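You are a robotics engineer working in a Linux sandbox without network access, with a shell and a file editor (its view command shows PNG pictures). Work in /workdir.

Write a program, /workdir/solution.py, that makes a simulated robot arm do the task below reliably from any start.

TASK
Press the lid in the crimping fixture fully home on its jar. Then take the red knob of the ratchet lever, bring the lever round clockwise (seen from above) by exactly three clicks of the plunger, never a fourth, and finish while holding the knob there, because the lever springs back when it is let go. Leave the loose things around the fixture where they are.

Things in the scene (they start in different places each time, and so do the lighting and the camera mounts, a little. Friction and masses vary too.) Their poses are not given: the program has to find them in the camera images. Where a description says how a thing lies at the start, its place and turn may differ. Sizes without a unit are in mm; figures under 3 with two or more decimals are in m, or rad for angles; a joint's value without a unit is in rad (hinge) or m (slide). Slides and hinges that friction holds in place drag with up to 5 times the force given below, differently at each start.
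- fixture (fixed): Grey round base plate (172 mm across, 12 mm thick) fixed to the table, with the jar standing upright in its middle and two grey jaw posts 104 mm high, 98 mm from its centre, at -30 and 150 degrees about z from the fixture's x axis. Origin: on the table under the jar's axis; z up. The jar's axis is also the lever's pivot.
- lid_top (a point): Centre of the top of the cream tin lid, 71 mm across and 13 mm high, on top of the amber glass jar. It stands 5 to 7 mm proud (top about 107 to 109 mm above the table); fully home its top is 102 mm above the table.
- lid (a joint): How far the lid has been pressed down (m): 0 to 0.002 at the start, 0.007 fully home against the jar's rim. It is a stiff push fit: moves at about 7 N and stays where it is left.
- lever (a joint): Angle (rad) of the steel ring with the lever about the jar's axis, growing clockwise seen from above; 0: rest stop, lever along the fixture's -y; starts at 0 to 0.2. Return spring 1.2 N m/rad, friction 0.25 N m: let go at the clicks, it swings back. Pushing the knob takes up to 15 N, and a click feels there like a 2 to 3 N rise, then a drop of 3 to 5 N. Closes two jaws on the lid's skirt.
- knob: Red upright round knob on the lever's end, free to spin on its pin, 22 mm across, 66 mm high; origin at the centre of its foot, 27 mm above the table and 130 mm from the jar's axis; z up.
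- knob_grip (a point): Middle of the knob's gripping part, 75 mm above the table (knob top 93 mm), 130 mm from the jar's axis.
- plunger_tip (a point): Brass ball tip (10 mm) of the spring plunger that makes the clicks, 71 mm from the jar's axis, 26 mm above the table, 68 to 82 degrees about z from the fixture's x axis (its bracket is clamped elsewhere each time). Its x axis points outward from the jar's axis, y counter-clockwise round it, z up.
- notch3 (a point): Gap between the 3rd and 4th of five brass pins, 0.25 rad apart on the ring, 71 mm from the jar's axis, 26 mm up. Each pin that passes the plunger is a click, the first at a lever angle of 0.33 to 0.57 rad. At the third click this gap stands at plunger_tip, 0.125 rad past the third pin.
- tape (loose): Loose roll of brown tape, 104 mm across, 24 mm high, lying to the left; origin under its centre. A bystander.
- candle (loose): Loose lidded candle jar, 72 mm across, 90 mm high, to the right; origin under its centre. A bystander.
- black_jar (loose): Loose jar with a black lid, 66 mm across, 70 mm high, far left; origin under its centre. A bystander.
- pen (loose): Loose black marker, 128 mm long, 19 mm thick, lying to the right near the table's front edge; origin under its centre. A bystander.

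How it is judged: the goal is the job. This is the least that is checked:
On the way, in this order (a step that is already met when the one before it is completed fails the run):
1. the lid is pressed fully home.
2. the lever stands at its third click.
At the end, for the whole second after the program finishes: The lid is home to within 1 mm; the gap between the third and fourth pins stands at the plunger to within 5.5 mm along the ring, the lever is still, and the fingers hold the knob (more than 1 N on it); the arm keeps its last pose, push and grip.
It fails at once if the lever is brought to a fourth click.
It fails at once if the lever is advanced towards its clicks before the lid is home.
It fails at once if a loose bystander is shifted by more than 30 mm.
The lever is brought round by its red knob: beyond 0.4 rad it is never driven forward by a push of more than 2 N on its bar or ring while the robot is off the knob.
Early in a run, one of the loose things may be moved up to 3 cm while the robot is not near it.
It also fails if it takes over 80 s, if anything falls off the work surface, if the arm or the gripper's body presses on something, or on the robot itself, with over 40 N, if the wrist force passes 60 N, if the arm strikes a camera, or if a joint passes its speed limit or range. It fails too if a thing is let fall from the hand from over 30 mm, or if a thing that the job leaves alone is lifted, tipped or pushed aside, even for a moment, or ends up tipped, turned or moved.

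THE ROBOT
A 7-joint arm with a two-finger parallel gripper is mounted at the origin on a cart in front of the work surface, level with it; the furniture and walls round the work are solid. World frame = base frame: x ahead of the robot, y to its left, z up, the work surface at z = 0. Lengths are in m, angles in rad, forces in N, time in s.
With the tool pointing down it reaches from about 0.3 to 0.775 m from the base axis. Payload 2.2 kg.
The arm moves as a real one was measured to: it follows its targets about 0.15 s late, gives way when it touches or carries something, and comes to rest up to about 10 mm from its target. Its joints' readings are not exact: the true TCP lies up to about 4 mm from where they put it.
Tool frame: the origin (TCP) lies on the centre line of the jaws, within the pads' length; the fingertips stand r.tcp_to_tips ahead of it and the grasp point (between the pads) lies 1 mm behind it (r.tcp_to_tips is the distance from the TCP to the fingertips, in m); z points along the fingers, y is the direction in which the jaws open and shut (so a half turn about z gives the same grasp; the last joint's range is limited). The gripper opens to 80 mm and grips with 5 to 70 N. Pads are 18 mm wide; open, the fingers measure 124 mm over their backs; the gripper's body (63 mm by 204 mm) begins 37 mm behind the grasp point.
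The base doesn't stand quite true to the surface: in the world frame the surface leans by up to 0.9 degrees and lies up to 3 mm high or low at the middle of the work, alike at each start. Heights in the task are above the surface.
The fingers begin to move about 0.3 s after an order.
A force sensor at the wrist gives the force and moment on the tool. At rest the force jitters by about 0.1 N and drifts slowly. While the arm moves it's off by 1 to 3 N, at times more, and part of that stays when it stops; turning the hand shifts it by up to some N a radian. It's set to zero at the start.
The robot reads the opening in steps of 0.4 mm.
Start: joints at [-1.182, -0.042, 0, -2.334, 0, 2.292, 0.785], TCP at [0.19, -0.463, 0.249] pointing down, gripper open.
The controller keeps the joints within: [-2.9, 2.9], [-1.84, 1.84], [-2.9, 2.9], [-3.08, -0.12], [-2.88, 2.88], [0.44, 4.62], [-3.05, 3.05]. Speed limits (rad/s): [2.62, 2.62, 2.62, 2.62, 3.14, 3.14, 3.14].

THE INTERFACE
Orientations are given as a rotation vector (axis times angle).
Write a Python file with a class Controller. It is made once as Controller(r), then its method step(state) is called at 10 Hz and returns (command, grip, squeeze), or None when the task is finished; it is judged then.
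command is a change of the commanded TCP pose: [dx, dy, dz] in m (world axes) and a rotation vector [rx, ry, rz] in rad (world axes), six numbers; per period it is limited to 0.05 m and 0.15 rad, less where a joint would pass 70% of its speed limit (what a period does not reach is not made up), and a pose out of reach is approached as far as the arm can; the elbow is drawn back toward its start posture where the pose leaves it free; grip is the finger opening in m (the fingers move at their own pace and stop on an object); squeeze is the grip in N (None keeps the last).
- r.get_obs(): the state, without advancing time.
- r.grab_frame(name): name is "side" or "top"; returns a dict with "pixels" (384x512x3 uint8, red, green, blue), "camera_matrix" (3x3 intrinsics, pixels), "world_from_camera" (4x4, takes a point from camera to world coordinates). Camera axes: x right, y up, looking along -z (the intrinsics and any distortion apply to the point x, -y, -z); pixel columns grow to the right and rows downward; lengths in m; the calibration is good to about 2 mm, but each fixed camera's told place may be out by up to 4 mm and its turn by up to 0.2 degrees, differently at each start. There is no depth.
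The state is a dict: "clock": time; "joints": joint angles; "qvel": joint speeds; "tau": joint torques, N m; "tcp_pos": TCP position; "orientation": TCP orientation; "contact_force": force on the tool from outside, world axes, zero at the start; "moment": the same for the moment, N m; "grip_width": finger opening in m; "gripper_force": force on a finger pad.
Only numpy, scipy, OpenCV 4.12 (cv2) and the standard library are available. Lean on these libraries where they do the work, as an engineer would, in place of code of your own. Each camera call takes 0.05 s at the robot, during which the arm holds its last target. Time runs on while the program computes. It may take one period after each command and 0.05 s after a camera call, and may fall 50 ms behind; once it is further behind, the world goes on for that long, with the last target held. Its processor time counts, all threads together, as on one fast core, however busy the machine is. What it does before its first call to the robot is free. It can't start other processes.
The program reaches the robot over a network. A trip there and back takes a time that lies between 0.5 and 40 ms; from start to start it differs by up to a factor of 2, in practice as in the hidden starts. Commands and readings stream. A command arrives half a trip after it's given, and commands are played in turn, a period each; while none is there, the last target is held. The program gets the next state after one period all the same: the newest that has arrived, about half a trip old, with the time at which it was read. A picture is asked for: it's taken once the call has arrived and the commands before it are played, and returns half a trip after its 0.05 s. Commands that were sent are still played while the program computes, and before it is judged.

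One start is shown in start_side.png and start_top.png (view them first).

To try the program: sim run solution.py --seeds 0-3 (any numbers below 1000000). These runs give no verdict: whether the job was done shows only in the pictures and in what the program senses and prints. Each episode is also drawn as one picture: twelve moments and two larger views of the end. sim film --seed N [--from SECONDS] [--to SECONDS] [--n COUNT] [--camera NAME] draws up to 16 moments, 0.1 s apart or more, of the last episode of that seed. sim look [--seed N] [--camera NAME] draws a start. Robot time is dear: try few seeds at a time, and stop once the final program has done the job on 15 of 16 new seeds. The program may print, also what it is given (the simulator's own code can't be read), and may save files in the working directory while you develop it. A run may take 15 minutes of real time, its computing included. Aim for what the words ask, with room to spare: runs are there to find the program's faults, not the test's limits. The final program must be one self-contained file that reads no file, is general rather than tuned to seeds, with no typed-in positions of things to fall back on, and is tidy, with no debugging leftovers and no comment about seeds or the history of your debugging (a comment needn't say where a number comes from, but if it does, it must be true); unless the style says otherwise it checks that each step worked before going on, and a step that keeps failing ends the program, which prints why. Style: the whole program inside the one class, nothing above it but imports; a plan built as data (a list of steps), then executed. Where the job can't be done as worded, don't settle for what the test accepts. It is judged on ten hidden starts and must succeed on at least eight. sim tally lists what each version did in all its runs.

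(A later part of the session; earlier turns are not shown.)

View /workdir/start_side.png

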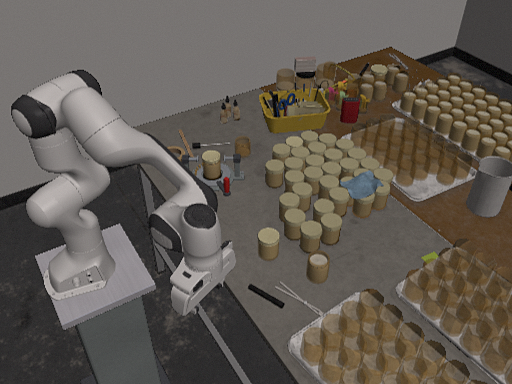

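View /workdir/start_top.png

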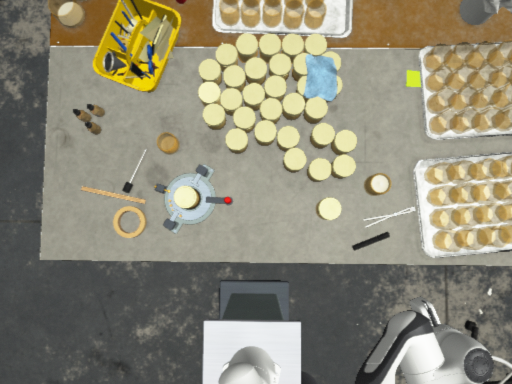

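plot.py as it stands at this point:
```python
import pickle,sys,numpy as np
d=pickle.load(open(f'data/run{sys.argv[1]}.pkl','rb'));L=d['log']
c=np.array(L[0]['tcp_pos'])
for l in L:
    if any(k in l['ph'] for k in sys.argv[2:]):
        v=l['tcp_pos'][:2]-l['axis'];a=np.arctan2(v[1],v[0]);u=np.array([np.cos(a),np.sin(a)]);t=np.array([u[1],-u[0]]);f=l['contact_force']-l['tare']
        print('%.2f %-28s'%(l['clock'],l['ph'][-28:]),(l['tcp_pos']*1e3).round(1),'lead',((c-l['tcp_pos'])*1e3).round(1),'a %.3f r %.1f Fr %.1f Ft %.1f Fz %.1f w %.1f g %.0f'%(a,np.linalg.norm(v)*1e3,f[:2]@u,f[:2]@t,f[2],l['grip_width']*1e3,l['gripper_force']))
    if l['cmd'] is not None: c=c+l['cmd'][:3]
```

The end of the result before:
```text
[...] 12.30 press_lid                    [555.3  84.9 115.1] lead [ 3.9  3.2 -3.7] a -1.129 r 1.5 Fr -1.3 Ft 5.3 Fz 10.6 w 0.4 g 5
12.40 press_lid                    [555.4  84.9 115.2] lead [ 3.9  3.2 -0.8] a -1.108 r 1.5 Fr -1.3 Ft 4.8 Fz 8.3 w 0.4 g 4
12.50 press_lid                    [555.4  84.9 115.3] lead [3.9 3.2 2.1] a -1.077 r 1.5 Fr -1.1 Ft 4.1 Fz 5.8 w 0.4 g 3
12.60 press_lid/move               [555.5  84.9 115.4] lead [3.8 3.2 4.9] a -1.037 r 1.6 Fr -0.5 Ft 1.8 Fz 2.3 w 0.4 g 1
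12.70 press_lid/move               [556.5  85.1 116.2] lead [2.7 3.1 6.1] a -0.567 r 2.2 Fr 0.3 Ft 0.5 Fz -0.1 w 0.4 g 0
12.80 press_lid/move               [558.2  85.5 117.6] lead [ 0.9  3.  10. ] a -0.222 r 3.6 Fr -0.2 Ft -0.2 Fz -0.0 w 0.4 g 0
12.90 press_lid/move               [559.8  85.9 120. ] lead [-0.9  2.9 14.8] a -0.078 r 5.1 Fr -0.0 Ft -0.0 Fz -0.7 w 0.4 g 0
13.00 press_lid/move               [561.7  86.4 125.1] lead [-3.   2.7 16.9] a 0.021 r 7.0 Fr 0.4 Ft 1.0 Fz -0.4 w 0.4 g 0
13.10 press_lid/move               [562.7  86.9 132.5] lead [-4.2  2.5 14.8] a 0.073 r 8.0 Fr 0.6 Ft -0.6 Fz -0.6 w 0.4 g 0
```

```bash
cd /workdir; python3 plot.py 0 feel take turn hold | cut -c1-6,20-200
```

View /workdir/pics/film_9_0.png

```text
13.20 ch/move         [562.8  87.2 140.2] lead [-4.3  2.3  9. ] a 0.114 r 8.1 Fr -0.0 Ft 0.0 Fz 0.9 w 0.4 g 0
13.30 ch/move         [562.4  87.4 145.5] lead [-4.8  0.7  3.6] a 0.144 r 7.8 Fr 0.6 Ft 0.4 Fz -0.1 w 0.4 g 0
13.40 ch/move         [562.   86.9 146.8] lead [-6.8 -3.   1.9] a 0.081 r 7.4 Fr 0.2 Ft -0.2 Fz 0.4 w 0.4 g 0
13.50 ch/move         [560.7  84.3 145.4] lead [-9.4 -7.1  2.7] a -0.315 r 6.4 Fr -0.2 Ft -0.6 Fz -0.1 w 0.4 g 0
13.60 ch/move         [558.  79. 143.] lead [-11.9 -10.6   4.3] a -1.146 r 8.0 Fr -0.4 Ft -0.3 Fz -1.0 w 6.8 g 0
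13.70 ch/move         [553.7  71.2 141.2] lead [-13.8 -13.5   5.2] a -1.636 r 15.1 Fr -0.2 Ft -0.4 Fz -0.4 w 16.3 g 0
13.80 ch/move         [547.8  61.2 140.2] lead [-14.9 -15.3   5.1] a -1.838 r 26.0 Fr 1.4 Ft 0.3 Fz 1.0 w 26.1 g 0
13.90 ch/move         [540.6  49.1 139.8] lead [-14.9 -15.7   4.5] a -1.934 r 39.8 Fr 1.1 Ft 0.3 Fz 0.3 w 36.3 g 0
14.00 ch/move         [532.6  36.1 139.3] lead [-14.2 -15.2   3.9] a -1.986 r 54.9 Fr -0.4 Ft 0.6 Fz 1.5 w 46.1 g 0
14.10 ch/move         [524.8  23.2 138.5] lead [-13.4 -14.1   3.6] a -2.013 r 69.9 Fr -0.3 Ft 0.6 Fz 1.7 w 55.9 g 0
14.20 ch/move         [517.2  10.9 137.4] lead [-12.  -12.5   3.7] a -2.032 r 84.2 Fr -0.2 Ft 0.0 Fz 0.1 w 62.7 g 0
14.30 ch/move         [ 5.102e+02 -2.000e-01  1.363e+02] lead [-10.2 -10.3   4. ] a -2.046 r 97.2 Fr -0.4 Ft -0.0 Fz 0.2 w 63.9 g 0
14.40 ch/move         [504.1  -9.7 135.6] lead [-8.1 -7.5  4.1] a -2.056 r 108.4 Fr 1.1 Ft -1.1 Fz -0.4 w 63.9 g 0
14.50 ch/move         [499.3 -17.  135.2] lead [-5.6 -4.3  4.1] a -2.063 r 117.2 Fr -0.3 Ft -0.1 Fz 0.4 w 63.9 g 0
14.60 ch/wait         [495.8 -21.9 135.1] lead [-3.  -0.9  4.1] a -2.069 r 123.1 Fr 0.1 Ft 0.1 Fz 0.1 w 63.9 g 0
14.70 ch/wait         [493.9 -24.1 135.2] lead [-1.1  1.3  4. ] a -2.074 r 126.0 Fr 0.3 Ft -0.3 Fz -0.1 w 63.9 g 0
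14.80 ch              [493.3 -24.4 135.5] lead [-0.5  1.7  3.8] a -2.077 r 126.5 Fr -0.0 Ft 0.0 Fz -0.0 w 63.9 g 0
14.90 ch              [493.3 -24.4 135.5] lead [-1.6  1.2  3.4] a -2.077 r 126.5 Fr 0.3 Ft -0.1 Fz 0.0 w 63.9 g 0
15.00 ch              [493.  -24.3 135.2] lead [-2.3  0.8  3.4] a -2.079 r 126.6 Fr 0.1 Ft -0.1 Fz -0.2 w 63.9 g 0
15.10 ch              [492.2 -24.6 134.6] lead [-2.5  0.7  3.8] a -2.084 r 127.3 Fr -0.6 Ft 0.1 Fz 0.4 w 63.9 g 0
15.20 ch/move         [491.1 -25.5 134.1] lead [-2.2  1.3  4.3] a -2.088 r 128.6 Fr 0.3 Ft -0.2 Fz -0.1 w 63.9 g 0
15.30 ch/move         [490.2 -26.4 133.9] lead [-1.2  2.2  1. ] a -2.091 r 129.9 Fr 0.2 Ft -0.1 Fz -0.0 w 63.9 g 0
15.40 ch/move         [489.2 -26.8 133. ] lead [-0.3  2.5 -7.7] a -2.096 r 130.6 Fr 0.2 Ft -0.4 Fz 0.7 w 63.9 g 0
15.50 ch/move         [486.9 -26.3 130.5] lead [  2.    2.1 -18.1] a -2.113 r 131.4 Fr 0.3 Ft -0.7 Fz 1.2 w 63.9 g 0
15.60 ch/move         [483.9 -25.7 123.5] lead [  5.    1.4 -24.2] a -2.135 r 132.5 Fr 0.4 Ft -1.1 Fz 1.2 w 63.9 g 0
15.70 ch/move         [481.9 -25.4 111.6] lead [  7.    1.2 -21.8] a -2.148 r 133.3 Fr 0.2 Ft 0.0 Fz 0.4 w 63.9 g 0
15.80 ch/wait         [481.2 -25.5  98.3] lead [  7.7   1.3 -11.9] a -2.153 r 133.8 Fr -0.6 Ft -0.0 Fz -0.3 w 63.9 g 0
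15.90 ch/wait         [480.7 -25.7  88.4] lead [ 8.2  1.5 -2. ] a -2.154 r 134.2 Fr -0.2 Ft -0.3 Fz -1.3 w 63.9 g 0
16.00 ch              [481.7 -25.9  85.2] lead [7.2 1.6 1.2] a -2.148 r 133.8 Fr -0.0 Ft -0.2 Fz -0.3 w 63.9 g 0
16.10 ch              [483.4 -25.9  86.1] lead [ 7.3  1.7 -0.5] a -2.137 r 132.9 Fr -0.3 Ft -0.6 Fz 0.5 w 63.9 g 0
16.20 ch              [485.  -25.9  87. ] lead [ 7.2  1.6 -2.3] a -2.127 r 132.1 Fr 0.3 Ft -0.3 Fz -0.3 w 63.9 g 0
16.30 ch              [485.9 -25.9  87.6] lead [ 7.2  1.6 -4.1] a -2.121 r 131.6 Fr 0.3 Ft -0.5 Fz -0.1 w 63.9 g 0
16.40 ch              [486.6 -25.9  87.6] lead [ 7.4  1.6 -5.4] a -2.116 r 131.2 Fr 0.6 Ft 0.2 Fz 0.2 w 63.9 g 0
16.50 ch              [487.1 -25.9  86.7] lead [ 7.4  1.7 -5.9] a -2.113 r 131.0 Fr -0.0 Ft -0.1 Fz 0.1 w 63.9 g 0
16.60 ch              [487.8 -26.   85.3] lead [ 7.3  1.7 -5.5] a -2.108 r 130.7 Fr 0.4 Ft -0.1 Fz 0.2 w 63.9 g 0
16.70 ch              [488.4 -26.   83.7] lead [ 6.9  1.8 -4.7] a -2.104 r 130.4 Fr -0.0 Ft 0.2 Fz -0.1 w 63.9 g 0
16.80 ch/zero_force   [489.1 -26.   82.4] lead [ 6.4  1.8 -3.7] a -2.100 r 130.1 Fr -0.2 Ft -0.3 Fz 0.2 w 63.9 g 0
16.90 ch/zero_force   [489.6 -26.   81.7] lead [ 5.9  1.8 -3. ] a -2.096 r 129.8 Fr -0.3 Ft -0.5 Fz 0.1 w 63.9 g 0
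17.00 ch/zero_force   [490.  -26.   81.4] lead [ 5.5  1.8 -2.7] a -2.094 r 129.6 Fr 0.2 Ft -0.3 Fz 0.1 w 63.9 g 0
17.10 ch              [490.1 -26.   81.4] lead [ 5.4  1.7 -2.7] a -2.093 r 129.5 Fr -0.1 Ft 0.1 Fz 0.1 w 63.9 g 0
17.20 ch              [490.1 -26.   81.4] lead [ 5.4  1.7 -2.8] a -2.093 r 129.5 Fr 0.4 Ft -0.1 Fz 0.1 w 63.9 g 0
17.30 ch              [490.1 -25.9  81.4] lead [ 5.4  1.7 -2.8] a -2.093 r 129.5 Fr 0.5 Ft 0.2 Fz -0.1 w 63.9 g 0
17.40 ch              [490.1 -25.9  81.4] lead [ 5.4  1.7 -2.8] a -2.093 r 129.4 Fr 0.4 Ft 0.4 Fz 0.1 w 63.9 g 0
17.50 ch              [490.1 -25.9  81.4] lead [ 5.4  1.6 -2.8] a -2.093 r 129.4 Fr 0.4 Ft 0.3 Fz -0.0 w 57.8 g 0
17.60 ch              [490.1 -25.9  81.4] lead [ 5.4  1.6 -2.8] a -2.093 r 129.4 Fr 0.4 Ft 0.1 Fz -0.3 w 48.4 g 0
17.70 ch              [490.1 -25.8  81.4] lead [ 5.4  1.6 -2.8] a -2.093 r 129.4 Fr 0.2 Ft 0.1 Fz -0.1 w 38.2 g 0
17.80 ch              [490.1 -25.8  81.4] lead [ 5.4  1.6 -2.8] a -2.093 r 129.4 Fr -0.0 Ft 0.3 Fz -0.1 w 28.4 g 0
17.90 ch              [490.2 -29.4  81.5] lead [ 5.3  5.2 -2.8] a -2.079 r 132.4 Fr -6.1 Ft -1.7 Fz -6.0 w 21.2 g 50
18.00 ch              [490.6 -29.2  81.3] lead [ 5.4  5.9 -2.7] a -2.077 r 132.1 Fr 3.1 Ft -0.1 Fz 1.6 w 21.2 g 50
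18.10 ch              [490.6 -29.2  81.3] lead [ 5.2  5.5 -2.7] a -2.077 r 132.0 Fr 3.5 Ft -0.7 Fz 1.4 w 21.2 g 50
18.20 ch              [490.6 -29.2  81.3] lead [ 4.9  5.  -2.7] a -2.077 r 132.1 Fr 3.4 Ft -0.4 Fz 1.4 w 21.2 g 50
18.30 ch              [490.6 -29.2  81.3] lead [ 4.7  4.6 -2.7] a -2.077 r 132.1 Fr 3.3 Ft -0.8 Fz 1.6 w 21.2 g 50
18.40 ch              [490.6 -29.2  81.3] lead [ 4.5  4.3 -2.7] a -2.077 r 132.1 Fr 2.9 Ft -0.5 Fz 1.3 w 21.2 g 50
18.50 ch              [490.6 -29.3  81.3] lead [ 4.3  4.  -2.7] a -2.077 r 132.1 Fr 2.9 Ft -0.2 Fz 1.4 w 21.2 g 50
18.60 ch              [490.6 -29.3  81.3] lead [ 4.1  3.7 -2.7] a -2.077 r 132.1 Fr 2.5 Ft 0.2 Fz 1.5 w 21.2 g 50
18.70 ch              [490.6 -29.3  81.3] lead [ 4.   3.5 -2.7] a -2.077 r 132.2 Fr 2.0 Ft -0.1 Fz 1.2 w 21.2 g 50
18.80 ch              [490.6 -29.3  81.3] lead [ 3.8  3.3 -2.7] a -2.077 r 132.2 Fr 1.9 Ft 0.1 Fz 0.8 w 21.2 g 50
18.90 t               [490.6 -29.3  81.3] lead [ 3.8  3.1 -2.7] a -2.077 r 130.0 Fr 1.8 Ft 0.2 Fz 1.0 w 21.2 g 50
19.00 t               [490.6 -29.3  81.3] lead [ 3.8  3.1 -2.7] a -2.077 r 130.0 Fr 2.0 Ft 0.2 Fz 1.2 w 21.2 g 50
19.10 t               [490.6 -29.3  81.3] lead [ 3.8  3.2 -2.7] a -2.077 r 130.0 Fr 1.6 Ft 0.1 Fz 1.2 w 21.2 g 50
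19.20 t               [490.6 -29.3  81.3] lead [ 3.8  3.2 -2.7] a -2.077 r 130.0 Fr 1.8 Ft -0.0 Fz 1.3 w 21.2 g 50
19.30 t               [490.6 -28.6  81.3] lead [ 3.7  2.4 -2.6] a -2.079 r 129.4 Fr 0.5 Ft 0.7 Fz 0.0 w 27.2 g 0
19.40 t               [490.7 -27.5  81.3] lead [ 3.7  1.3 -2.6] a -2.083 r 128.4 Fr 0.5 Ft 0.3 Fz -0.5 w 36.7 g 0
19.50 t               [490.7 -27.3  81.3] lead [ 3.7  1.1 -2.6] a -2.083 r 128.2 Fr 0.2 Ft 0.3 Fz -0.0 w 46.9 g 0
19.60 t               [490.7 -27.5  81.3] lead [ 3.7  1.3 -2.6] a -2.083 r 128.4 Fr -0.0 Ft 0.0 Fz -0.1 w 56.7 g 0
19.70 ch/move         [490.7 -27.7  81.3] lead [ 3.7  1.5 -2.6] a -2.082 r 128.6 Fr 0.1 Ft 0.1 Fz -0.5 w 63.1 g 0
19.80 ch/move         [490.7 -27.6  81.3] lead [ 3.7  1.5 -2.6] a -2.082 r 128.5 Fr -0.2 Ft 0.4 Fz 0.0 w 63.9 g 0
19.90 ch/move         [490.7 -27.4  81.3] lead [ 3.7  1.3 -2.6] a -2.083 r 128.4 Fr 0.6 Ft 0.7 Fz -0.1 w 63.9 g 0
20.00 ch/move         [490.7 -27.2  81.3] lead [ 3.6  1.  -2.6] a -2.084 r 128.1 Fr -0.0 Ft 0.0 Fz -0.2 w 63.9 g 0
20.10 ch/move         [490.7 -26.9  81.3] lead [ 3.6  0.8 -2.6] a -2.085 r 127.9 Fr 0.7 Ft -0.3 Fz -0.2 w 63.9 g 0
20.20 ch/move         [490.7 -26.7  81.3] lead [ 3.6  0.6 -2.6] a -2.086 r 127.7 Fr 0.8 Ft 0.1 Fz 0.4 w 63.9 g 0
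20.30 ch/move         [490.8 -26.5  81.3] lead [ 3.6  0.3 -2.6] a -2.086 r 127.5 Fr 0.2 Ft 0.4 Fz 0.2 w 63.9 g 0
20.40 ch/move         [490.8 -26.2  81.3] lead [ 3.6  0.  -2.7] a -2.087 r 127.2 Fr 0.6 Ft 0.7 Fz 0.3 w 63.9 g 0
20.50 ch/move         [490.8 -26.1  81.3] lead [ 3.6 -0.1 -2.7] a -2.088 r 127.1 Fr 1.6 Ft 0.9 Fz -0.3 w 63.9 g 0
20.60 ch/move         [490.8 -26.1  81.3] lead [ 3.6 -0.  -2.6] a -2.088 r 127.2 Fr 0.8 Ft -0.5 Fz -0.3 w 63.9 g 0
20.70 ch/move         [490.8 -26.1  81.3] lead [ 3.6  0.  -2.6] a -2.088 r 127.2 Fr 1.0 Ft -0.1 Fz -1.2 w 63.9 g 0
20.80 ch/move         [490.7 -26.2  81.2] lead [ 3.7  0.1 -2.6] a -2.088 r 127.2 Fr 2.4 Ft 0.5 Fz 0.2 w 63.9 g 0
20.90 ch/move         [490.8 -26.1  81.2] lead [ 3.6  0.  -2.6] a -2.087 r 127.2 Fr 2.1 Ft 0.3 Fz -1.0 w 63.9 g 0
21.00 ch/move         [491.  -26.1  81.2] lead [ 3.4  0.  -2.6] a -2.086 r 127.1 Fr 3.2 Ft 1.0 Fz -0.0 w 63.9 g 0
21.10 ch/move         [491.4 -26.1  81.2] lead [ 3.1  0.  -2.6] a -2.084 r 126.9 Fr 1.9 Ft -0.4 Fz 0.2 w 63.9 g 0
21.20 ch/move         [491.6 -26.1  81.1] lead [ 2.8 -0.  -2.5] a -2.082 r 126.7 Fr 2.8 Ft -0.3 Fz 0.7 w 63.9 g 0
21.30 ch/move         [491.8 -26.1  81.1] lead [ 2.7 -0.  -2.4] a -2.081 r 126.6 Fr 1.9 Ft 0.9 Fz -0.5 w 63.9 g 0
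21.40 ch/move         [491.9 -26.1  81.1] lead [ 2.6 -0.  -2.4] a -2.080 r 126.6 Fr 2.1 Ft 0.4 Fz -0.3 w 63.9 g 0
21.50 ch/move         [491.9 -26.   81.1] lead [ 2.5 -0.  -2.4] a -2.080 r 126.5 Fr 3.1 Ft 0.1 Fz -0.7 w 63.9 g 0
21.60 ch/move         [492.  -26.   81.1] lead [ 2.4 -0.  -2.5] a -2.080 r 126.5 Fr 2.8 Ft -0.4 Fz 0.1 w 63.9 g 0
21.70 ch/wait         [492.  -26.1  81.2] lead [ 2.4 -0.  -2.5] a -2.079 r 126.5 Fr 3.7 Ft -0.0 Fz -0.2 w 63.9 g 0
21.80 ch/wait         [492.  -26.1  81.2] lead [ 2.4 -0.  -2.5] a -2.079 r 126.5 Fr 3.1 Ft -0.4 Fz 0.0 w 63.9 g 0
21.90 ch              [492.1 -26.1  81.2] lead [ 2.4 -0.  -2.5] a -2.079 r 126.5 Fr 3.3 Ft -0.2 Fz 0.1 w 63.9 g 0
22.00 ch              [492.  -26.1  81.2] lead [ 1.4 -0.4 -2.2] a -2.079 r 126.5 Fr 3.3 Ft -0.1 Fz 0.3 w 63.9 g 0
22.10 ch              [492.  -26.1  81.1] lead [ 0.4 -0.8 -1.9] a -2.080 r 126.6 Fr 3.5 Ft -0.4 Fz 0.4 w 63.9 g 0
22.20 ch              [491.7 -26.4  81. ] lead [-0.3 -0.9 -1.5] a -2.080 r 127.0 Fr 3.2 Ft -0.3 Fz -0.2 w 63.9 g 0
22.30 ch              [491.4 -27.3  80.8] lead [-1.  -0.4 -1. ] a -2.079 r 127.8 Fr 3.0 Ft -0.2 Fz -0.1 w 63.9 g 0
22.40 ch              [491.2 -27.8  80.6] lead [-1.6  0.  -0.4] a -2.078 r 128.5 Fr 3.3 Ft -0.2 Fz -0.0 w 63.9 g 0
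22.50 ch              [491.  -27.9  80.3] lead [-2.3  0.1  0.3] a -2.079 r 128.6 Fr 3.3 Ft -0.4 Fz -0.0 w 63.9 g 0
22.60 ch              [490.9 -27.7  80.1] lead [-2.9 -0.1  1. ] a -2.081 r 128.4 Fr 3.3 Ft -0.0 Fz 0.1 w 63.9 g 0
22.70 ch              [490.8 -27.6  79.9] lead [-3.5 -0.2  1.8] a -2.082 r 128.4 Fr 3.2 Ft -0.3 Fz -0.0 w 63.9 g 0
22.80 ch              [490.5 -27.6  79.6] lead [-3.9 -0.2  2.7] a -2.084 r 128.6 Fr 3.2 Ft -0.3 Fz -0.3 w 63.9 g 0
22.90 ch              [490.1 -27.8  79.3] lead [-4.2 -0.1  3.7] a -2.086 r 129.0 Fr 3.2 Ft -0.3 Fz -0.0 w 63.9 g 0
23.00 ch              [489.8 -28.   79. ] lead [-4.4  0.1  4.7] a -2.087 r 129.3 Fr 3.5 Ft -0.3 Fz -0.0 w 63.9 g 0
23.10 ch              [489.6 -28.2  78.8] lead [-4.7  0.3  5.7] a -2.087 r 129.5 Fr 3.2 Ft -0.2 Fz 0.0 w 63.9 g 0
23.20 ch              [489.5 -28.3  78.9] lead [-5.   0.6  6.5] a -2.088 r 129.7 Fr 3.4 Ft -0.1 Fz 0.1 w 63.9 g 0
23.30 ch              [489.3 -28.5  79.5] lead [-5.2  0.9  6.7] a -2.089 r 129.9 Fr 3.2 Ft -0.4 Fz 0.1 w 63.9 g 0
23.40 ch              [489.  -28.6  80.5] lead [-5.2  1.2  6.5] a -2.090 r 130.2 Fr 3.3 Ft -0.5 Fz 0.1 w 63.9 g 0
23.50 ch              [488.6 -28.7  81.5] lead [-5.   1.5  5.9] a -2.093 r 130.5 Fr 2.9 Ft -0.2 Fz -0.2 w 63.9 g 0
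23.60 ch/zero_force   [488.1 -28.7  82.2] lead [-4.7  1.8  5.4] a -2.095 r 130.8 Fr 3.1 Ft -0.7 Fz 0.1 w 63.9 g 0
23.70 ch/zero_force   [487.7 -28.8  82.7] lead [-4.3  1.8  4.9] a -2.098 r 131.0 Fr 3.6 Ft -0.3 Fz 0.3 w 63.9 g 0
23.80 ch/zero_force   [487.4 -28.8  82.8] lead [-4.   1.8  4.8] a -2.100 r 131.1 Fr 3.3 Ft -0.6 Fz 0.1 w 63.9 g 0
23.90 ch              [487.4 -28.8  82.8] lead [-4.   1.8  4.8] a -2.100 r 131.2 Fr -0.1 Ft -0.1 Fz -0.1 w 63.9 g 0
24.00 ch              [487.3 -28.8  82.8] lead [-3.9  1.8  4.9] a -2.100 r 131.2 Fr 0.2 Ft 0.1 Fz -0.2 w 63.9 g 0
24.10 ch              [487.3 -28.8  82.7] lead [-3.9  1.8  4.9] a -2.100 r 131.2 Fr 0.1 Ft -0.1 Fz -0.2 w 63.9 g 0
24.20 ch              [487.3 -28.8  82.7] lead [-3.9  1.8  5. ] a -2.101 r 131.2 Fr -0.0 Ft -0.2 Fz -0.1 w 63.9 g 0
24.30 ch              [487.3 -28.8  82.7] lead [-3.9  1.8  4.9] a -2.101 r 131.2 Fr 0.1 Ft -0.3 Fz -0.2 w 57.8 g 0
24.40 ch              [487.3 -28.8  82.7] lead [-3.9  1.9  4.9] a -2.100 r 131.3 Fr 0.1 Ft -0.1 Fz -0.4 w 48.4 g 0
24.50 ch              [487.3 -28.8  82.7] lead [-3.9  1.9  4.9] a -2.100 r 131.3 Fr 0.2 Ft -0.2 Fz -0.3 w 38.2 g 0
24.60 ch              [487.3 -28.8  82.7] lead [-3.9  1.9  4.9] a -2.100 r 131.3 Fr -0.1 Ft -0.2 Fz -0.2 w 28.4 g 0
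24.70 ch              [487.4 -29.1  82.8] lead [-4.   2.1  4.8] a -2.099 r 131.4 Fr -1.8 Ft -2.8 Fz -3.0 w 21.2 g 50
24.80 ch              [487.4 -29.   82.8] lead [-3.7  1.9  4.8] a -2.099 r 131.4 Fr -1.4 Ft -2.9 Fz -2.4 w 21.2 g 50
24.90 ch              [487.4 -29.1  82.8] lead [-3.3  1.7  4.9] a -2.099 r 131.4 Fr -1.5 Ft -3.0 Fz -1.8 w 21.2 g 50
25.00 ch              [487.4 -29.1  82.7] lead [-3.   1.5  4.9] a -2.099 r 131.4 Fr -1.4 Ft -2.4 Fz -1.6 w 21.2 g 50
25.10 ch              [487.4 -29.1  82.7] lead [-2.8  1.4  4.9] a -2.099 r 131.4 Fr -1.1 Ft -2.2 Fz -1.4 w 21.2 g 50
25.20 ch              [487.4 -29.1  82.8] lead [-2.6  1.3  4.9] a -2.099 r 131.4 Fr -1.5 Ft -2.0 Fz -1.3 w 21.2 g 50
25.30 ch              [487.4 -29.1  82.8] lead [-2.4  1.2  4.9] a -2.098 r 131.4 Fr -1.4 Ft -1.9 Fz -1.3 w 21.2 g 50
25.40 ch              [487.5 -29.1  82.8] lead [-2.3  1.1  4.9] a -2.098 r 131.4 Fr -1.2 Ft -1.7 Fz -1.2 w 21.2 g 50
25.50 ch              [487.5 -29.1  82.8] lead [-2.2  1.   4.9] a -2.098 r 131.4 Fr -1.6 Ft -1.3 Fz -1.2 w 21.2 g 50
25.60 ch              [487.5 -29.1  82.8] lead [-2.1  1.   4.9] a -2.098 r 131.4 Fr -1.2 Ft -1.4 Fz -1.0 w 21.2 g 50
25.70 ing             [487.5 -29.1  82.8] lead [-2.1  1.   4.9] a -2.090 r 130.0 Fr -1.2 Ft -1.3 Fz -0.8 w 21.2 g 50
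25.91 ing             [487.5 -29.1  82.8] lead [-3.6  2.   4.8] a -2.090 r 130.0 Fr -1.2 Ft -1.2 Fz -0.9 w 21.2 g 50
26.01 ing             [487.5 -29.1  82.8] lead [-5.1  2.9  4.8] a -2.090 r 130.0 Fr -0.4 Ft -1.6 Fz -0.8 w 21.2 g 50
26.11 ing             [487.5 -29.   82.8] lead [-6.7  3.8  4.7] a -2.091 r 129.9 Fr 0.1 Ft -2.1 Fz -0.3 w 21.2 g 50
26.21 ing             [487.4 -28.9  82.8] lead [-8.2  4.6  4.7] a -2.091 r 129.9 Fr 0.1 Ft -3.6 Fz -1.4 w 21.2 g 50
26.31 ing             [487.1 -28.7  82.7] lead [-9.4  5.4  4.7] a -2.094 r 129.9 Fr 0.1 Ft -4.0 Fz -1.2 w 21.2 g 50
26.41 ing             [485.9 -28.1  82.7] lead [-9.9  5.6  4.6] a -2.104 r 129.9 Fr 0.1 Ft -4.3 Fz -1.0 w 21.2 g 50
26.51 ing             [484.3 -27.1  82.8] lead [-9.8  5.5  4.6] a -2.119 r 129.9 Fr -0.5 Ft -4.0 Fz -1.1 w 21.2 g 50
26.61 ing             [482.7 -26.1  82.8] lead [-9.7  5.5  4.5] a -2.134 r 129.9 Fr -0.6 Ft -4.0 Fz -0.8 w 21.2 g 50
26.71 ing             [481.1 -25.1  82.8] lead [-9.7  5.5  4.4] a -2.148 r 129.9 Fr -0.7 Ft -4.1 Fz -1.9 w 21.2 g 50
26.81 ing             [479.7 -24.2  82.8] lead [-9.7  5.7  4.4] a -2.161 r 129.9 Fr -0.6 Ft -4.2 Fz -2.0 w 21.2 g 50
26.91 ing             [478.4 -23.2  82.8] lead [-9.9  5.8  4.3] a -2.174 r 129.9 Fr -1.5 Ft -4.1 Fz -2.3 w 21.2 g 50
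27.01 ing             [477.  -22.3  82.8] lead [-9.9  6.   4.3] a -2.186 r 129.9 Fr -0.7 Ft -4.7 Fz -1.6 w 21.2 g 50
27.11 ing             [475.6 -21.2  82.8] lead [-9.9  6.   4.2] a -2.200 r 129.8 Fr -2.1 Ft -5.0 Fz -2.3 w 21.2 g 50
27.21 ing             [474.3 -20.3  82.8] lead [-10.    6.4   4.2] a -2.212 r 129.9 Fr -1.0 Ft -5.5 Fz -2.8 w 21.2 g 50
27.31 ing             [473.8 -19.9  82.8] lead [-10.9   7.1   4.1] a -2.217 r 129.9 Fr -1.7 Ft -6.9 Fz -3.6 w 21.2 g 50
27.41 ing             [473.4 -19.6  82.8] lead [-11.8   8.1   4.1] a -2.221 r 129.9 Fr -1.1 Ft -7.8 Fz -2.7 w 21.2 g 50
27.51 ing             [472.7 -19.1  82.8] lead [-12.6   8.8   4.1] a -2.227 r 129.8 Fr -1.8 Ft -7.5 Fz -0.6 w 21.2 g 50
27.61 ing             [471.9 -18.5  82.8] lead [-13.1   9.4   4. ] a -2.235 r 129.9 Fr -1.3 Ft -9.1 Fz -2.6 w 21.2 g 50
27.71 ing             [471.6 -18.2  82.8] lead [-14.1  10.3   3.9] a -2.239 r 129.8 Fr -1.2 Ft -9.9 Fz -3.1 w 21.2 g 50
27.81 ing             [470.1 -16.9  82.8] lead [-13.9  10.3   3.9] a -2.254 r 129.8 Fr -0.9 Ft -8.3 Fz -1.4 w 21.2 g 50
27.91 ing             [467.3 -14.6  82.9] lead [-12.5   9.2   3.8] a -2.282 r 129.8 Fr -0.8 Ft -9.0 Fz -3.5 w 21.2 g 50
28.01 ing             [464.6 -12.3  82.9] lead [-11.2   8.1   3.7] a -2.309 r 129.8 Fr -2.3 Ft -5.1 Fz -2.8 w 21.2 g 50
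28.11 ing             [462.3 -10.2  82.9] lead [-10.1   7.4   3.6] a -2.333 r 129.8 Fr -1.9 Ft -4.6 Fz -1.8 w 21.2 g 50
28.21 ing             [460.5  -8.3  82.9] lead [-9.4  6.9  3.6] a -2.353 r 129.8 Fr -2.0 Ft -3.4 Fz -1.4 w 21.2 g 50
28.31 ing             [459.4  -7.2  82.9] lead [-9.5  7.2  3.5] a -2.365 r 129.8 Fr -1.8 Ft -5.1 Fz -1.6 w 21.2 g 50
28.41 ing             [458.9  -6.7  82.9] lead [-10.1   8.1   3.4] a -2.371 r 129.8 Fr -1.3 Ft -5.9 Fz -1.0 w 21.2 g 50
28.51 ing             [458.1  -5.9  82.9] lead [-10.5   8.7   3.4] a -2.379 r 129.8 Fr -0.8 Ft -5.9 Fz -1.3 w 21.2 g 50
28.61 ing             [457.   -4.7  82.9] lead [-10.6   8.9   3.3] a -2.392 r 129.8 Fr -1.5 Ft -6.2 Fz -1.8 w 21.2 g 50
28.71 ing             [455.8  -3.3  82.9] lead [-10.5   9.    3.2] a -2.406 r 129.8 Fr -1.9 Ft -5.7 Fz -1.2 w 21.2 g 50
28.81 ing             [454.6  -2.   83. ] lead [-10.4   9.2   3.2] a -2.419 r 129.8 Fr -1.6 Ft -6.3 Fz -0.8 w 21.2 g 50
28.91 ing             [453.5  -0.8  83. ] lead [-10.4   9.4   3.1] a -2.432 r 129.7 Fr -1.6 Ft -6.1 Fz -1.0 w 21.2 g 50
29.01 ing             [452.5   0.5  83. ] lead [-10.5   9.6   3. ] a -2.445 r 129.7 Fr -2.2 Ft -6.6 Fz -0.6 w 21.2 g 50
29.11 ing             [451.4   1.8  83. ] lead [-10.4   9.9   2.9] a -2.458 r 129.7 Fr -2.0 Ft -6.4 Fz -0.5 w 21.2 g 50
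29.21 ing             [450.6   2.8  83. ] lead [-10.5  10.4   2.9] a -2.468 r 129.7 Fr -1.5 Ft -8.1 Fz -1.7 w 21.2 g 50
29.31 ing             [450.2   3.3  83. ] lead [-11.1  11.4   2.8] a -2.473 r 129.8 Fr -1.1 Ft -8.1 Fz -1.0 w 21.2 g 50
29.41 ing             [449.9   3.7  83. ] lead [-11.9  12.5   2.7] a -2.477 r 129.7 Fr -1.0 Ft -9.7 Fz -0.7 w 21.2 g 50
29.51 ing             [449.6   4.   83. ] lead [-12.7  13.6   2.7] a -2.480 r 129.8 Fr -1.8 Ft -8.0 Fz -1.0 w 21.2 g 50
29.61 ing             [448.6   5.3  83. ] lead [-12.7  14.    2.6] a -2.492 r 129.8 Fr -1.9 Ft -10.6 Fz -3.1 w 21.2 g 50
29.71 ing             [448.3   5.7  83. ] lead [-13.3  15.1   2.6] a -2.496 r 129.8 Fr -1.6 Ft -11.9 Fz -2.1 w 21.2 g 50
29.81 ing             [447.2   7.4  83. ] lead [-13.1  15.    2.5] a -2.512 r 129.7 Fr -0.6 Ft -9.2 Fz 0.4 w 21.2 g 50
29.91 ing             [445.   10.4  83. ] lead [-12.   13.5   2.4] a -2.541 r 129.7 Fr -1.7 Ft -7.8 Fz -1.1 w 21.2 g 50
30.01 ing             [442.9  13.4  83. ] lead [-10.8  12.    2.3] a -2.569 r 129.8 Fr -2.2 Ft -6.7 Fz -0.6 w 21.2 g 50
30.11 ing             [441.5  15.7  83.1] lead [-10.1  11.4   2.2] a -2.590 r 129.8 Fr -1.5 Ft -6.2 Fz 0.3 w 21.2 g 50
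30.21 ing             [440.3  17.6  83.1] lead [-9.8 11.1  2.1] a -2.607 r 129.8 Fr -1.8 Ft -6.3 Fz 0.5 w 21.2 g 50
30.31 ing             [439.5  19.   83.1] lead [-9.8 11.3  2. ] a -2.620 r 129.8 Fr -2.5 Ft -7.0 Fz 0.1 w 21.2 g 50
30.41 ing             [439.1  19.9  83.1] lead [-10.   12.2   1.9] a -2.627 r 129.8 Fr -2.5 Ft -8.1 Fz 0.1 w 21.2 g 50
30.51 ing             [438.5  20.9  83.1] lead [-10.1  12.9   1.8] a -2.636 r 129.7 Fr -1.6 Ft -7.6 Fz 0.2 w 21.2 g 50
30.61 ing             [437.7  22.4  83.1] lead [-10.1  13.1   1.7] a -2.649 r 129.8 Fr -1.4 Ft -7.8 Fz 0.5 w 21.2 g 50
30.71 ing             [436.8  24.   83.1] lead [-9.9 13.1  1.6] a -2.663 r 129.8 Fr -1.3 Ft -7.3 Fz 0.7 w 21.2 g 50
30.81 ing             [436.   25.6  83.2] lead [-9.9 13.2  1.5] a -2.677 r 129.8 Fr -1.4 Ft -7.5 Fz 1.0 w 21.2 g 50
30.91 ing             [435.3  27.   83.2] lead [-9.8 13.5  1.4] a -2.689 r 129.8 Fr -1.5 Ft -8.1 Fz 1.2 w 21.2 g 50
31.01 ing             [434.6  28.5  83.2] lead [-9.8 13.7  1.3] a -2.702 r 129.8 Fr -1.8 Ft -7.6 Fz 0.9 w 21.2 g 50
31.11 ing             [433.9  30.   83.2] lead [-9.7 13.9  1.2] a -2.715 r 129.8 Fr -1.5 Ft -8.3 Fz 1.1 w 21.2 g 50
31.21 ing             [433.3  31.1  83.2] lead [-9.8 14.5  1.1] a -2.724 r 129.8 Fr -1.8 Ft -9.1 Fz 1.1 w 21.2 g 50
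31.31 ing             [433.1  31.7  83.2] lead [-10.1  15.7   1.1] a -2.729 r 129.8 Fr -2.3 Ft -10.1 Fz 0.7 w 21.2 g 50
31.41 ing             [432.9  32.   83.2] lead [-10.5  17.1   1. ] a -2.732 r 129.8 Fr -1.4 Ft -11.4 Fz 1.5 w 21.2 g 50
31.51 ing             [432.5  33.   83.2] lead [-10.7  17.9   0.9] a -2.740 r 129.8 Fr -0.6 Ft -11.2 Fz 2.5 w 21.2 g 50
31.61 ing             [432.2  33.7  83.2] lead [-10.9  18.8   0.8] a -2.746 r 129.8 Fr -1.3 Ft -12.8 Fz 1.8 w 21.2 g 50
31.71 ing             [432.   34.1  83.2] lead [-11.4  20.1   0.7] a -2.750 r 129.8 Fr -1.0 Ft -13.4 Fz 1.3 w 21.2 g 50
31.81 ing             [430.9  36.7  83.2] lead [-10.9  19.3   0.6] a -2.771 r 129.9 Fr -2.0 Ft -9.6 Fz 2.1 w 21.2 g 50
31.91 ing             [429.6  40.4  83.2] lead [-10.   17.4   0.5] a -2.801 r 129.9 Fr -1.8 Ft -8.0 Fz 2.0 w 21.2 g 50
32.01 ing             [428.5  43.6  83.3] lead [-9.3 15.9  0.4] a -2.827 r 129.9 Fr -1.6 Ft -7.6 Fz 2.8 w 21.2 g 50
32.11 ing             [427.7  45.8  83.3] lead [-8.9 15.3  0.2] a -2.845 r 129.9 Fr -2.3 Ft -7.3 Fz 2.6 w 21.2 g 50
32.21 ing             [427.2  47.5  83.3] lead [-8.5 14.7  0.1] a -2.859 r 129.9 Fr -2.4 Ft -7.6 Fz 2.9 w 21.2 g 50
32.31 ing             [426.8  48.9  83.3] lead [-8.1 14.2  0. ] a -2.870 r 129.9 Fr -2.8 Ft -9.3 Fz 2.0 w 21.2 g 50
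32.41 ing             [426.7  49.3  83.3] lead [-8.  14.6 -0.1] a -2.874 r 129.9 Fr -1.8 Ft -8.2 Fz 3.4 w 21.2 g 50
32.51 ing             [426.7  49.6  83.3] lead [-7.9 14.9 -0.2] a -2.876 r 129.9 Fr -1.8 Ft -8.3 Fz 3.4 w 21.2 g 50
32.61 ing             [426.5  50.1  83.3] lead [-7.7 15.  -0.3] a -2.880 r 129.9 Fr -1.3 Ft -9.4 Fz 4.0 w 21.2 g 50
32.71 ing             [426.4  50.6  83.3] lead [-7.6 15.  -0.4] a -2.884 r 129.9 Fr -1.5 Ft -9.1 Fz 3.8 w 21.2 g 50
32.81 ing             [426.3  51.   83.3] lead [-7.5 15.  -0.5] a -2.887 r 129.9 Fr -1.2 Ft -9.1 Fz 4.2 w 21.2 g 50
32.91 ing             [426.2  51.4  83.3] lead [-7.3 15.  -0.6] a -2.890 r 129.9 Fr -1.1 Ft -9.2 Fz 4.0 w 21.2 g 50
33.01 ing             [426.1  51.7  83.3] lead [-7.2 15.1 -0.7] a -2.892 r 129.9 Fr -0.5 Ft -9.2 Fz 4.3 w 21.2 g 50
33.11 ing             [426.1  51.9  83.3] lead [-7.2 15.1 -0.8] a -2.894 r 129.9 Fr -0.9 Ft -9.0 Fz 4.7 w 21.2 g 50
33.21 ing             [426.   52.1  83.3] lead [-7.1 15.2 -0.9] a -2.895 r 129.9 Fr -1.3 Ft -8.9 Fz 4.7 w 21.2 g 50
33.31 ing             [426.   52.2  83.3] lead [-7.  15.2 -1. ] a -2.896 r 129.9 Fr -1.0 Ft -9.0 Fz 4.7 w 21.2 g 50
33.41 /wait           [426.   52.3  83.3] lead [-6.9 15.3 -1.1] a -2.897 r 129.9 Fr -0.9 Ft -9.2 Fz 4.9 w 21.2 g 50
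33.51 /wait           [426.   52.4  83.3] lead [-6.9 15.2 -1.1] a -2.898 r 129.9 Fr -0.6 Ft -9.0 Fz 5.4 w 21.2 g 50
33.61 /wait           [426.   52.4  83.3] lead [-6.9 15.2 -1.1] a -2.898 r 129.9 Fr -0.7 Ft -9.2 Fz 5.2 w 21.2 g 50
33.71 /wait           [426.   52.4  83.3] lead [-6.9 15.2 -1.1] a -2.898 r 129.9 Fr -0.6 Ft -9.2 Fz 5.1 w 21.2 g 50
33.81 /wait           [426.   52.4  83.3] lead [-6.9 15.2 -1.1] a -2.898 r 129.9 Fr -0.7 Ft -9.1 Fz 5.0 w 21.2 g 50
33.91 /wait           [425.9  52.4  83.3] lead [-6.9 15.2 -1.1] a -2.898 r 129.9 Fr -0.8 Ft -9.3 Fz 4.9 w 21.2 g 50
34.01 /wait           [425.9  52.4  83.3] lead [-6.9 15.2 -1.1] a -2.898 r 129.9 Fr -0.7 Ft -9.3 Fz 5.0 w 21.2 g 50
34.21 /wait           [426.   52.4  83.3] lead [-6.9 15.2 -1.1] a -2.898 r 129.9 Fr -0.6 Ft -9.1 Fz 5.2 w 21.2 g 50
34.31 /wait           [425.9  52.4  83.3] lead [-6.9 15.2 -1.1] a -2.898 r 129.9 Fr -0.5 Ft -9.0 Fz 5.1 w 21.2 g 50
34.41 /wait           [426.   52.4  83.3] lead [-6.9 15.2 -1.1] a -2.898 r 129.9 Fr -0.8 Ft -9.0 Fz 5.0 w 21.2 g 50
34.51 /wait           [426.   52.4  83.3] lead [-6.9 15.2 -1.1] a -2.898 r 129.9 Fr -0.6 Ft -9.4 Fz 5.0 w 21.2 g 50
34.61 /wait           [426.   52.4  83.3] lead [-6.9 15.2 -1.1] a -2.898 r 129.9 Fr -0.5 Ft -9.1 Fz 5.0 w 21.2 g 50
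34.71 /wait           [426.   52.4  83.3] lead [-6.9 15.2 -1.1] a -2.898 r 129.9 Fr -0.7 Ft -9.2 Fz 5.0 w 21.2 g 50
34.81 /wait           [426.   52.4  83.3] lead [-6.9 15.2 -1.1] a -2.898 r 129.9 Fr -0.9 Ft -9.2 Fz 5.0 w 21.2 g 50
34.91 /wait           [426.   52.4  83.3] lead [-6.9 15.2 -1.1] a -2.898 r 129.9 Fr -0.7 Ft -9.1 Fz 5.1 w 21.2 g 50
35.01 /wait           [425.9  52.4  83.3] lead [-6.9 15.2 -1.1] a -2.898 r 129.9 Fr -0.8 Ft -9.3 Fz 4.9 w 21.2 g 50
```

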